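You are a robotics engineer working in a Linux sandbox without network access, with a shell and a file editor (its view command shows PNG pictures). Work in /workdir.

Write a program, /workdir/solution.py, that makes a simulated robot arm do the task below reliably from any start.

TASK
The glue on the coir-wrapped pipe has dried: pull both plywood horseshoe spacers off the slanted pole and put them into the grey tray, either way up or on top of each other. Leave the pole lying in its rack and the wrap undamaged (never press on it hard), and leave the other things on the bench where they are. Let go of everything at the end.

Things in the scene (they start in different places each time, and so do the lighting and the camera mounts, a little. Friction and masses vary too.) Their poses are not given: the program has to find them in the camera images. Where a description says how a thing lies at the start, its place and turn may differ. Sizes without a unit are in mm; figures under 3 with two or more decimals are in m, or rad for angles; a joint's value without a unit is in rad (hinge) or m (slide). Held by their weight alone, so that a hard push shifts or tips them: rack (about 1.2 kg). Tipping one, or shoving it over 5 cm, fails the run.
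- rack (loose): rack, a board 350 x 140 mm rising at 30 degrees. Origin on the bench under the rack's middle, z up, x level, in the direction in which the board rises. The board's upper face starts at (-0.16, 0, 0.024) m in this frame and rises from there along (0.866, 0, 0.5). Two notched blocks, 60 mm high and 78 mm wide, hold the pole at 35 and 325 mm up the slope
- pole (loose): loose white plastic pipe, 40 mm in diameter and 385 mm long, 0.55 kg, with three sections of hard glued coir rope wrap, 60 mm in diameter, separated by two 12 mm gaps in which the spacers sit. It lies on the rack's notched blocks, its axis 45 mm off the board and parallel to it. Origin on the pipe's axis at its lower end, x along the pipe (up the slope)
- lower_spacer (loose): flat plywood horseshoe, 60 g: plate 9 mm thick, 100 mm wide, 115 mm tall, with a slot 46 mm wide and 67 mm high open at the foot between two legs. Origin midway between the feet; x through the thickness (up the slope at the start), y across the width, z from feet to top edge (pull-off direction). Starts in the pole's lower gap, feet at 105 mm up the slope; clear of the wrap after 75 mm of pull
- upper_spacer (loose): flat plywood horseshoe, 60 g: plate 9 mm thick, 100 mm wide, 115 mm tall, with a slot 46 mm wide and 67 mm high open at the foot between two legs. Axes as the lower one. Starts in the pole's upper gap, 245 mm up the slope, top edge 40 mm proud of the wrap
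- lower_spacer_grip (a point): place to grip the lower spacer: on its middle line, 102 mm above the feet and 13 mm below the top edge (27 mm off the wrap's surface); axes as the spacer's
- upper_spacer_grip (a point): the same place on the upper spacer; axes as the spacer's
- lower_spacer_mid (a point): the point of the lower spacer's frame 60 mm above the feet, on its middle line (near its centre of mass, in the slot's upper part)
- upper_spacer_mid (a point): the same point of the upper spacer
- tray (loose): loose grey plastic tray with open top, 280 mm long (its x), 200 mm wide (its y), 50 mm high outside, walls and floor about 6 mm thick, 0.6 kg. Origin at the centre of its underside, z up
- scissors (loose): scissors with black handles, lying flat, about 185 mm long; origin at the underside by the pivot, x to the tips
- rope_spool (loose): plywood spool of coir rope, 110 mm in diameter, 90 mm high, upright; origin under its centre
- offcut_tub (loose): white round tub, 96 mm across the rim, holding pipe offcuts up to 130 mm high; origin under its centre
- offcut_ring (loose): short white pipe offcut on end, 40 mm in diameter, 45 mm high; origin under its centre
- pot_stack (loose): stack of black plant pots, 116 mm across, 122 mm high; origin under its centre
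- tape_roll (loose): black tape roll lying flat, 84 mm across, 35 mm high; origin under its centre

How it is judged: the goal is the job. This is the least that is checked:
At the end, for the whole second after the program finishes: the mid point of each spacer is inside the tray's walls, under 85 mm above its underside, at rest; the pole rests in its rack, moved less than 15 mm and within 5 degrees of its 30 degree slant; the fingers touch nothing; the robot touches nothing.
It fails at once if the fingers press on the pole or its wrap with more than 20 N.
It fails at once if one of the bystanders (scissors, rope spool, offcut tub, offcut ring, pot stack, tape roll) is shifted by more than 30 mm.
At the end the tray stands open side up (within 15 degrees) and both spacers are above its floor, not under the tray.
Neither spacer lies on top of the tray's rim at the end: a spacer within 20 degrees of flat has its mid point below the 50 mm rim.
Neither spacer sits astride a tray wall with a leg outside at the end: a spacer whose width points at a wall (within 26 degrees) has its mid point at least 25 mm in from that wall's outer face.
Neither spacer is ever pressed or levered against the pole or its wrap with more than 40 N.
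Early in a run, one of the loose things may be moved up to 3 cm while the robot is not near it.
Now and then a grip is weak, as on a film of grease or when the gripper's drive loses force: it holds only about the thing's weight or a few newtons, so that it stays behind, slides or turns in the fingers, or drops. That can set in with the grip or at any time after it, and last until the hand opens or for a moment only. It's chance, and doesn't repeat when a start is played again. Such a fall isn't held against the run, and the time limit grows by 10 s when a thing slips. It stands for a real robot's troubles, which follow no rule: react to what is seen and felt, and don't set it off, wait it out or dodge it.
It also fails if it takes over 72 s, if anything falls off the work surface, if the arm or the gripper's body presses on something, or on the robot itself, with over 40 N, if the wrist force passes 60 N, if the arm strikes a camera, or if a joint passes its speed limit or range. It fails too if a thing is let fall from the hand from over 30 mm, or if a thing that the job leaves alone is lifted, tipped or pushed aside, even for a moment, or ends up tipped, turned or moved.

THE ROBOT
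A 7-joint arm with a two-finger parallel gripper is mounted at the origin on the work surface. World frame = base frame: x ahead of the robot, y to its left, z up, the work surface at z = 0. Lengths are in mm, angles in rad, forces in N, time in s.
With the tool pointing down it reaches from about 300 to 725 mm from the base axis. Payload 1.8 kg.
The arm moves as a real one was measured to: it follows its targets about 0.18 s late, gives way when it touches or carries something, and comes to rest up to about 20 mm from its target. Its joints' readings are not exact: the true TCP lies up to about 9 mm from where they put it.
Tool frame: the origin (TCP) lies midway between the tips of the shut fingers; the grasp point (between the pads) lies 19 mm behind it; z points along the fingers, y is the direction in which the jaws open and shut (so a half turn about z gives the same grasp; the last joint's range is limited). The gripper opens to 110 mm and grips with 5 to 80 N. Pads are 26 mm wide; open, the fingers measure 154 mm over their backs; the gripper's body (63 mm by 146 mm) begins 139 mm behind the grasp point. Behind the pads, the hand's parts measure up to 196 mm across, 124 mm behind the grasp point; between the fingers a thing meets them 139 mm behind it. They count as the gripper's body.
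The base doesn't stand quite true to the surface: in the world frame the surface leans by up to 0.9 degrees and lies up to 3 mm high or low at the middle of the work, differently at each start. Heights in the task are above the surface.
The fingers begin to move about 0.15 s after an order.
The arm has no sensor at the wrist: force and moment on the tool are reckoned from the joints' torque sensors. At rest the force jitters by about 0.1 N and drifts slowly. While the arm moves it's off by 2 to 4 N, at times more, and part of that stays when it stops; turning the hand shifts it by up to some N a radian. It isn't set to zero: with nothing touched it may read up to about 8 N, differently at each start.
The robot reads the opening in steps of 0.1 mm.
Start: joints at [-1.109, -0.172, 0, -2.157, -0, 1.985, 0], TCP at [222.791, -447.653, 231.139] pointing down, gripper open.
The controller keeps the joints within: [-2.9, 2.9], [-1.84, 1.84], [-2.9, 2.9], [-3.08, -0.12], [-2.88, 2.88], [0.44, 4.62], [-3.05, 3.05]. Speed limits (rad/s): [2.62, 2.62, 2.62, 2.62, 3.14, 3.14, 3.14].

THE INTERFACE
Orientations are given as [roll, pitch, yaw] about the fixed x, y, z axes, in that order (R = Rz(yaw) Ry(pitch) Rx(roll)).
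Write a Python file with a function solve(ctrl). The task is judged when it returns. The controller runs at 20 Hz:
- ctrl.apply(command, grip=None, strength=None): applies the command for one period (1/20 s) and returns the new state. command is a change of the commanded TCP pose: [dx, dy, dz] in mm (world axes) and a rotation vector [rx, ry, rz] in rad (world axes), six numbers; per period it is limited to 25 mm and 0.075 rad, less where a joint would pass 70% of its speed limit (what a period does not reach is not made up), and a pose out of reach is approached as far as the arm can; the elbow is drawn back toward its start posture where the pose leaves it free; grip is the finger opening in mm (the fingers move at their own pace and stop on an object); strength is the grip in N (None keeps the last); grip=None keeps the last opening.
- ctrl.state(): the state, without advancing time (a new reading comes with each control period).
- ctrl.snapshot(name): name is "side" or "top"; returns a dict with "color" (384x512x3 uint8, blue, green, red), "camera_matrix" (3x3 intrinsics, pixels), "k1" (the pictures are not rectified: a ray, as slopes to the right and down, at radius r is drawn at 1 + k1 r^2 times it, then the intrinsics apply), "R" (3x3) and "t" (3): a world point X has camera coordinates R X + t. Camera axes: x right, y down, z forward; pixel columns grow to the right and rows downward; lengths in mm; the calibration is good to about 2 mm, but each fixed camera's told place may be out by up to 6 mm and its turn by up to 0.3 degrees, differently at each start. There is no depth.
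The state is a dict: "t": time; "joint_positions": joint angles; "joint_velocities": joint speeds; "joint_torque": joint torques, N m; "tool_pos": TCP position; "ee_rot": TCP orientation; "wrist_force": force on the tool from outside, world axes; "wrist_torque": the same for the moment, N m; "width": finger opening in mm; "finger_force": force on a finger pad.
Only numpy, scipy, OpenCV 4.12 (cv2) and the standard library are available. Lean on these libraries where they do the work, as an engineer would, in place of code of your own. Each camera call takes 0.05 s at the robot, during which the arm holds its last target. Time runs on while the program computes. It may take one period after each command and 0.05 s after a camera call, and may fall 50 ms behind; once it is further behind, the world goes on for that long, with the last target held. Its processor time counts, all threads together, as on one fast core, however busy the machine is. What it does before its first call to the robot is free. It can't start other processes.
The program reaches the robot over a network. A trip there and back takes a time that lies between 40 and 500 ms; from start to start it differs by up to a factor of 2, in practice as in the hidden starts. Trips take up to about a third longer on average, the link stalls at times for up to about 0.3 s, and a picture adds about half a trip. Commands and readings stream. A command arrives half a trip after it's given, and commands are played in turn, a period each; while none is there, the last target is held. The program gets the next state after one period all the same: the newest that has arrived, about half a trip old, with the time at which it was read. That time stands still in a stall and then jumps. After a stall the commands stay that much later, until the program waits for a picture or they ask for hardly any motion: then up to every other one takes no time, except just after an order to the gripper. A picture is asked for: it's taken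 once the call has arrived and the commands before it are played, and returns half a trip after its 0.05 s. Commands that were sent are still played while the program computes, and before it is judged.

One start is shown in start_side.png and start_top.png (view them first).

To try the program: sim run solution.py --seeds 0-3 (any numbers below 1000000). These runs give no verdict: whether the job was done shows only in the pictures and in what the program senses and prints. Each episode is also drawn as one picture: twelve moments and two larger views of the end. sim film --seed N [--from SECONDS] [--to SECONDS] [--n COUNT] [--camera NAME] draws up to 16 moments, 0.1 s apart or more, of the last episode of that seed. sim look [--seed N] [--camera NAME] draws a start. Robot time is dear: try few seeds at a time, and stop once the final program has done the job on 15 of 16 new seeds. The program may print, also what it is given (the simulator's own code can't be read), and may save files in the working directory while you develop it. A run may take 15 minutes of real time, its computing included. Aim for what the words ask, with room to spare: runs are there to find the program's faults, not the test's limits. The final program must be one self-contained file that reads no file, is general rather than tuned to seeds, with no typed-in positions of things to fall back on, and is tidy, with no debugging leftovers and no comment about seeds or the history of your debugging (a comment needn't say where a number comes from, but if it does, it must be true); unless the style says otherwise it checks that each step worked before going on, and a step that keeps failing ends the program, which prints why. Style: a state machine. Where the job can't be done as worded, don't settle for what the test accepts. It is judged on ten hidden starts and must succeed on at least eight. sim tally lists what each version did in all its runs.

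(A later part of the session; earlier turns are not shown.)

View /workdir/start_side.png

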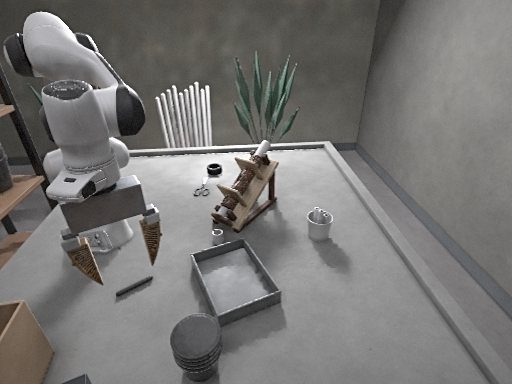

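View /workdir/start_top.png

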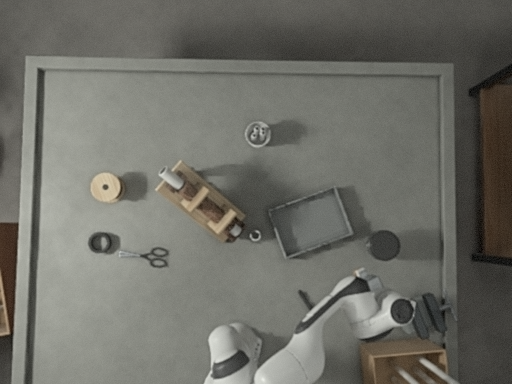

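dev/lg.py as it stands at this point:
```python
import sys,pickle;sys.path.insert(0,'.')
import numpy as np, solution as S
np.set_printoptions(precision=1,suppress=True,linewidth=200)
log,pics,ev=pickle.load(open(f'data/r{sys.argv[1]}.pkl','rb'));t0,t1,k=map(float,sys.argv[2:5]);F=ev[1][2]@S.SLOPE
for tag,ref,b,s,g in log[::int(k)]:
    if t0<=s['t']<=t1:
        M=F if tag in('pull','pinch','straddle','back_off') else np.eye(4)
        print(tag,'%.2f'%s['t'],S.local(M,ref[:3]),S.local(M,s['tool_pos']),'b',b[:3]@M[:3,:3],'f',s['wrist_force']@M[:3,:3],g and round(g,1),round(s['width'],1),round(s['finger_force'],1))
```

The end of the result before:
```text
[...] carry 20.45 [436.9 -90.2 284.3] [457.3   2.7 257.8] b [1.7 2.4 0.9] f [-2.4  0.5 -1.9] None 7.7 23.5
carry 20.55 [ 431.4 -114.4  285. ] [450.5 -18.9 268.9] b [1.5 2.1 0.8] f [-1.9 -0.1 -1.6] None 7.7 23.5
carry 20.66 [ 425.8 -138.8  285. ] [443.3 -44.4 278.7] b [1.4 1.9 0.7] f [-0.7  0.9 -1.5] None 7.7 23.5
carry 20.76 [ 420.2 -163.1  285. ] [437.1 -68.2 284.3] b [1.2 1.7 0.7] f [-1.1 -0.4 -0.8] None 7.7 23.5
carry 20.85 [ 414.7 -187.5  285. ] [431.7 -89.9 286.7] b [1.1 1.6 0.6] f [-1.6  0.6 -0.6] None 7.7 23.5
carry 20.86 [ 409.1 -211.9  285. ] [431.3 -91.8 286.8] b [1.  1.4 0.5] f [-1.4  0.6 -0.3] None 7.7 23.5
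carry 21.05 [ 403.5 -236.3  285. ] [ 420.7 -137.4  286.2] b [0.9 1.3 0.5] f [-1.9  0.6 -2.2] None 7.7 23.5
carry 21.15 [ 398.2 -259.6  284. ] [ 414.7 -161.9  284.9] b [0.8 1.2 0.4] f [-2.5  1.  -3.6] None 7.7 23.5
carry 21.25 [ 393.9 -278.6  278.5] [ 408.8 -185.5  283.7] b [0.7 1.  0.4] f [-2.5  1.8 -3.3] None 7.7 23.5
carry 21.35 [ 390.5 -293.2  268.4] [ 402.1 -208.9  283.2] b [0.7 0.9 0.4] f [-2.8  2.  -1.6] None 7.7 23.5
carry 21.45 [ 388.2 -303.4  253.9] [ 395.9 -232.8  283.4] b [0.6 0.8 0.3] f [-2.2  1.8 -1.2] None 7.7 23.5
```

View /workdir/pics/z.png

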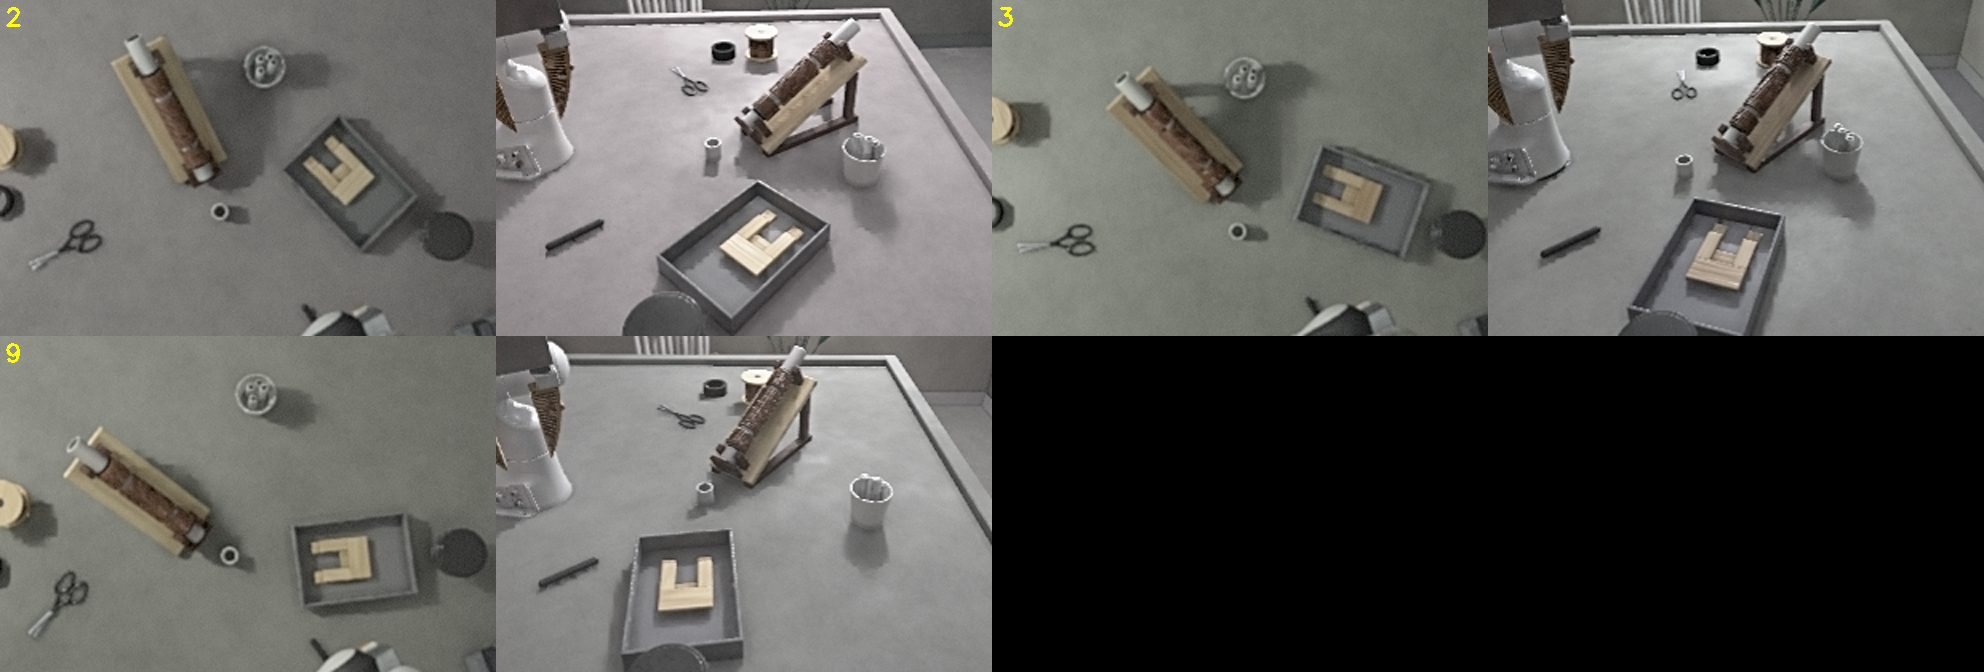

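```bash
cd /workdir; cat > dev/idf2.py <<'E'
import sys,pickle;sys.path.insert(0,'.')
import numpy as np, solution as S
from scipy.spatial.transform import Rotation as Ro
from scipy.optimize import least_squares
np.set_printoptions(precision=4,suppress=True,linewidth=200)
W=np.array([1,1,1,300,300,300.])
for seed in sys.argv[1:]:
    log,_,_=pickle.load(open(f'data/r{seed}.pkl','rb'))
    q=np.array([l[3]['joint_positions'] for l in log]);t=np.array([l[3]['t'] for l in log])
    A=[];b=[];sg=np.zeros(7);grp=[]
    for i in range(12,len(log)-3):
        sg=np.clip(sg+(q[i]-q[i-1])/.001,-1,1)
        v=(q[i+1]-q[i-1])/.1
        if abs(t[i+1]-t[i-9]-.5)>.03 or log[i][0] in('pinch','lay_down') or np.abs(v).max()>.35: continue
        fr=S.link_frames(q[i]);J=np.vstack([np.cross(fr[:7,:3,2],fr[7,:3,3]-fr[:7,:3,3]).T,fr[:7,:3,2].T])*W[:,None]
        _,ref,bias,_,_=log[i-6]
        e=np.r_[ref[:3]+bias[:3]-fr[7,:3,3],(Ro.from_rotvec(bias[3:])*S.attitude(ref)*Ro.from_matrix(fr[7,:3,:3]).inv()).as_rotvec()]*W
        # remove the unknown error of joints that are stuck
        stuck=np.abs(v)<.004
        if stuck.sum()>2: continue
        Pm=np.eye(6)-J[:,stuck]@np.linalg.pinv(J[:,stuck]) if stuck.any() else np.eye(6)
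        A.append(Pm@np.c_[J*sg,J*v,J[:,[1,3,5]]]);b.append(Pm@e)
    A=np.vstack(A);b=np.concatenate(b);x=least_squares(lambda x:A@x-b,np.zeros(17),lambda x:A,loss='soft_l1').x
    print(seed,len(b)//6,x[:7],x[7:14].round(2),x[14:],b.std(),(A@x-b).std())
E
python3 dev/idf2.py 2 3 9; python3 dev/lg.py 2 17 20 2;  python3 dev/lg.py 2 42 47 3
```

```text
2 321 [0.0028 0.015  0.0001 0.     0.0104 0.0242 0.0212] [0.11 0.08 0.14 0.17 0.07 0.11 0.1 ] [-0.0107  0.0024 -0.0109] 6.159811186439743 3.2496357455409144
3 387 [0.0013 0.0067 0.0054 0.0046 0.0115 0.0213 0.0239] [ 0.06  0.02  0.04  0.04 -0.02  0.01  0.03] [-0.0098  0.0009 -0.0087] 3.7350100463974494 1.8751434603715613
9 406 [0.0007 0.0086 0.0055 0.0031 0.0126 0.0199 0.0264] [0.12 0.07 0.09 0.12 0.04 0.08 0.05] [-0.0104  0.0023 -0.0088] 4.84786140646075 2.328490879838736
pinch 17.03 [105.  -0.  91.] [104.9   1.7  91.4] b [ 9.4 -1.6 -1.5] f [-3.2 -0.6 -2.3] 0 8.7 5.0
pinch 17.13 [105.  -0.  91.] [104.8   1.7  91.4] b [ 9.4 -1.6 -1.5] f [-3.2 -0.6 -2.2] 0 8.7 5.0
pinch 17.23 [105.  -0.  91.] [104.8   1.7  91.4] b [ 9.4 -1.6 -1.5] f [-3.1 -0.6 -2.3] 0 7.0 40.0
pinch 17.33 [105.  -0.  91.] [104.8   1.7  91.4] b [ 9.4 -1.6 -1.5] f [-3.1 -0.5 -2.2] 0 7.0 40.0
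pinch 17.43 [105.  -0.  91.] [104.9   1.7  91.4] b [ 9.4 -1.6 -1.5] f [-3.2 -0.6 -2.2] 0 7.0 40.0
pull 17.53 [104.9   1.7  91.4] [104.9   1.7  91.4] b [ 9.6 -3.3 -1.9] f [-3.2 -0.6 -2.3] None 7.0 40.0
pull 17.63 [104.9   1.7  92.9] [104.8   1.7  91.4] b [ 9.6 -3.3 -1.9] f [-3.2 -0.6 -2.2] None 7.0 40.0
pull 17.73 [104.9   1.7  96.4] [104.8   1.7  91.4] b [ 9.6 -3.2 -1.9] f [-3.1 -0.6 -2.2] None 7.0 40.0
pull 17.83 [104.9   1.7 101.4] [104.8   1.7  91.4] b [ 9.6 -3.2 -1.9] f [-3.2 -0.6 -2.1] None 7.0 40.0
pull 17.93 [104.9   1.7 106.4] [104.8   1.7  91.4] b [ 9.6 -3.3 -1.9] f [-3.2 -0.6 -2.2] None 7.0 40.0
pull 18.02 [104.9   1.7 111.4] [104.9   1.6  91.4] b [ 9.6 -3.2 -1.9] f [-3.3 -0.6 -2.7] None 7.0 40.0
pull 18.13 [104.9   1.7 116.4] [105.1   1.5  91.6] b [ 9.6 -3.2 -1.9] f [-3.3 -0.5 -3.2] None 7.0 40.0
pull 18.23 [104.9   1.7 121.4] [105.7   0.7  92.3] b [ 9.5 -3.2 -1.9] f [-2.8 -0.5 -3.3] None 7.0 40.0
pull 18.33 [104.9   1.7 126.4] [106.9  -0.8  94.7] b [ 9.4 -3.1 -1.9] f [-5.1  0.5 -4.5] None 7.0 40.0
pull 18.43 [104.9   1.7 131.4] [107.   -2.2  96.9] b [ 9.2 -2.8 -1.9] f [-4.7  0.7 -4.3] None 7.0 40.0
pull 18.52 [104.9   1.7 136.4] [107.3  -2.4  99.6] b [ 9.  -2.4 -1.9] f [-4.8  0.8 -4.9] None 7.0 40.0
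pull 18.63 [104.9   1.7 141.4] [107.5  -2.5 103.9] b [ 8.8 -2.  -1.9] f [-5.3  0.9 -5.2] None 7.0 40.0
pull 18.73 [104.9   1.7 146.4] [107.6  -2.6 108.8] b [ 8.5 -1.6 -1.9] f [-5.1  0.5 -5.2] None 7.0 40.0
pull 18.83 [104.9   1.7 151.4] [107.6  -2.6 114. ] b [ 8.2 -1.1 -1.9] f [-4.7  0.7 -4.9] None 7.0 40.0
pull 18.93 [104.9   1.7 156.4] [107.7  -2.6 119.4] b [ 7.9 -0.7 -1.9] f [-4.6  0.5 -5.1] None 7.0 40.0
pull 18.97 [104.9   1.7 161.4] [107.6  -2.6 121.2] b [ 7.7 -0.3 -1.9] f [-4.8  1.1 -5.1] None 7.0 40.0
pull 18.97 [104.9   1.7 166.4] [107.6  -2.6 121.2] b [ 7.4  0.1 -1.9] f [-4.8  1.1 -5.1] None 7.0 40.0
pull 19.23 [104.9   1.7 171.4] [107.6  -2.4 135.4] b [ 7.1  0.6 -1.9] f [-5.   0.4 -5.2] None 7.0 40.0
pull 19.33 [104.9   1.7 176.4] [107.6  -2.4 140.1] b [ 6.8  1.  -1.9] f [-4.8 -0.  -5. ] None 7.0 40.0
pull 19.43 [104.9   1.7 181.4] [107.6  -2.4 144.3] b [ 6.5  1.4 -1.9] f [-4.7 -0.3 -5.4] None 7.0 40.0
pull 19.52 [104.9   1.7 186.4] [107.7  -2.2 148.4] b [ 6.3  1.8 -1.9] f [-4.8 -0.3 -5.4] None 7.0 40.0
pull 19.63 [104.9   1.7 190.7] [107.8  -2.1 153.7] b [ 6.   2.2 -1.9] f [-5.2 -0.1 -4.6] None 7.0 40.0
pull 19.73 [104.9   1.7 193. ] [108.8  -2.2 159.2] b [ 5.7  2.6 -1.9] f [-3.6 -0.8 -4.1] None 7.0 40.0
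carry 19.83 [522.5  10.5 244.2] [541.7  17.  223.9] b [3.4 4.9 1.1] f [-0.2 -1.  -5. ] None 7.0 40.0
carry 19.93 [522.6   7.4 245.7] [539.9  17.  230.6] b [3.1 4.5 1. ] f [ 0.1 -0.7 -5.3] None 7.0 40.0
pinch 42.02 [244.9   1.5  89.5] [241.4   4.   88.6] b [-3.1  5.1 -0.1] f [-3.5 -0.5 -2.9] None 63.9 0.0
pinch 42.17 [244.9   1.5  89.5] [241.3   3.7  88.6] b [-3.1  5.1 -0.1] f [-3.5 -0.5 -2.9] None 63.9 0.0
pinch 42.33 [244.9   1.5  89.5] [241.4   3.8  88.6] b [-3.1  5.1 -0.1] f [-3.4 -0.5 -2.7] 30 63.9 0.0
pinch 42.48 [244.9   1.5  89.5] [241.4   3.9  88.6] b [-3.1  5.1 -0.1] f [-3.3 -0.6 -2.7] 30.0 63.9 0.0
pinch 42.62 [244.9   1.5  89.5] [241.4   3.9  88.6] b [-3.1  5.1 -0.1] f [-3.3 -0.6 -2.7] 25.5 36.0 0.0
pinch 42.77 [244.9   1.5  89.5] [241.4   3.9  88.6] b [-3.1  5.1 -0.1] f [-3.4 -0.6 -2.7] 21.0 29.4 0.0
pinch 42.92 [244.9   1.5  89.5] [241.4   3.9  88.6] b [-3.1  5.1 -0.1] f [-3.4 -0.6 -2.6] 16.5 25.1 0.0
pinch 43.08 [244.9   1.5  89.5] [241.4   3.9  88.6] b [-3.1  5.1 -0.1] f [-3.4 -0.6 -2.6] 12.0 20.6 0.0
pinch 43.23 [244.9   1.5  89.5] [241.4   3.9  88.6] b [-3.1  5.1 -0.1] f [-3.4 -0.6 -2.7] 7.5 16.1 0.0
pinch 43.38 [244.9   1.5  89.5] [241.5   4.1  88.6] b [-3.1  5.1 -0.1] f [-1.5 -0.7 -1.4] 3.0 11.6 1.2
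pinch 43.52 [245.7   1.5  89.5] [243.    5.1  88.9] b [-3.1  5.1 -0.1] f [ 0.4 -1.3 -4.3] 0 9.1 4.9
pinch 43.67 [246.7   1.5  89.5] [243.1   5.4  88.8] b [-3.1  5.1 -0.1] f [ 0.4 -1.2 -4. ] 0 9.1 4.9
pinch 43.80 [247.6   1.4  89.5] [243.2   5.4  88.8] b [-3.1  5.1 -0.1] f [ 0.3 -1.3 -3.9] 0 9.1 4.9
pinch 43.80 [248.5   1.4  89.5] [243.2   5.4  88.8] b [-3.1  5.1 -0.1] f [ 0.3 -1.3 -3.9] 0 9.1 4.9
pinch 44.12 [249.3   1.4  89.5] [243.5   5.4  88.9] b [-3.1  5.1 -0.1] f [-0.5 -1.3 -4. ] 0 7.0 39.9
pull 44.27 [243.5   5.5  88.9] [243.6   5.5  88.9] b [3.1 1.  0.5] f [-0.7 -1.3 -4. ] None 7.0 39.9
pull 44.42 [243.5   5.5  91.9] [243.6   5.5  88.9] b [3.1 1.  0.5] f [-1.  -1.3 -3.9] None 7.0 39.9
pull 44.58 [243.5   5.5  98.9] [243.7   5.5  89. ] b [3.1 1.  0.5] f [-1.3 -1.3 -3.9] None 7.0 39.9
pull 44.73 [243.5   5.5 106.4] [243.6   5.4  89. ] b [3.1 1.  0.5] f [-1.3 -1.2 -4.2] None 7.0 39.9
pull 44.88 [243.5   5.6 113.9] [243.9   5.2  89.1] b [3.1 1.  0.5] f [-2.1 -0.3 -3.8] None 7.0 39.9
pull 45.02 [243.5   5.6 121.4] [244.6   4.1  90.6] b [3.  1.1 0.5] f [-3.2 -0.3 -3.4] None 7.0 39.9
pull 45.17 [243.5   5.6 128.9] [245.6   2.6  95.7] b [2.8 1.4 0.5] f [-3.  -0.1 -4.1] None 7.0 39.9
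pull 45.32 [243.5   5.7 136.4] [247.    2.3 103.1] b [2.4 1.9 0.5] f [-3.7 -0.5 -3.7] None 7.0 40.0
pull 45.47 [243.5   5.7 143.9] [247.    2.7 110.8] b [1.9 2.3 0.5] f [-4.2 -0.4 -4.3] None 7.0 40.0
pull 45.62 [243.5   5.7 151.4] [247.1   2.9 118.3] b [1.4 2.8 0.5] f [-3.9 -1.3 -4. ] None 7.0 40.0
pull 45.77 [243.5   5.7 158.9] [247.1   3.3 125.2] b [0.9 3.1 0.5] f [-4.  -1.6 -4.7] None 7.0 40.0
pull 45.92 [243.5   5.8 166.4] [247.1   3.7 132.4] b [0.3 3.5 0.5] f [-4.1 -0.7 -4.7] None 7.0 40.0
pull 46.08 [243.5   5.8 173.9] [247.    4.1 140.1] b [-0.2  3.7  0.5] f [-3.9 -2.  -4.6] None 7.0 40.0
pull 46.23 [243.5   5.8 181.4] [247.    4.5 148.1] b [-0.7  4.   0.5] f [-3.7 -1.4 -4.6] None 7.0 40.0
pull 46.38 [243.5   5.9 188.2] [248.5   4.6 156.6] b [-1.3  4.1  0.5] f [-2.6 -0.8 -4.2] None 7.0 40.0
pull 46.52 [243.5   5.9 190.9] [250.1   5.  165.5] b [-2.1  4.3  0.5] f [-2.3 -1.1 -4.5] None 7.0 40.0
carry 46.67 [625.2  70.4 311.2] [638.8  80.4 299.5] b [-3.4  2.3 -0.5] f [-0.1 -0.7 -5.4] None 7.0 40.0
carry 46.83 [621.7  57.3 310.3] [635.2  78.6 305.1] b [-2.9  2.  -0.5] f [-0.4 -0.9 -4.8] None 7.0 40.0
carry 46.98 [615.5  34.3 308.9] [632.8  77.3 307.9] b [-2.5  1.7 -0.4] f [ 0.1 -1.1 -4.5] None 7.0 40.0
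```

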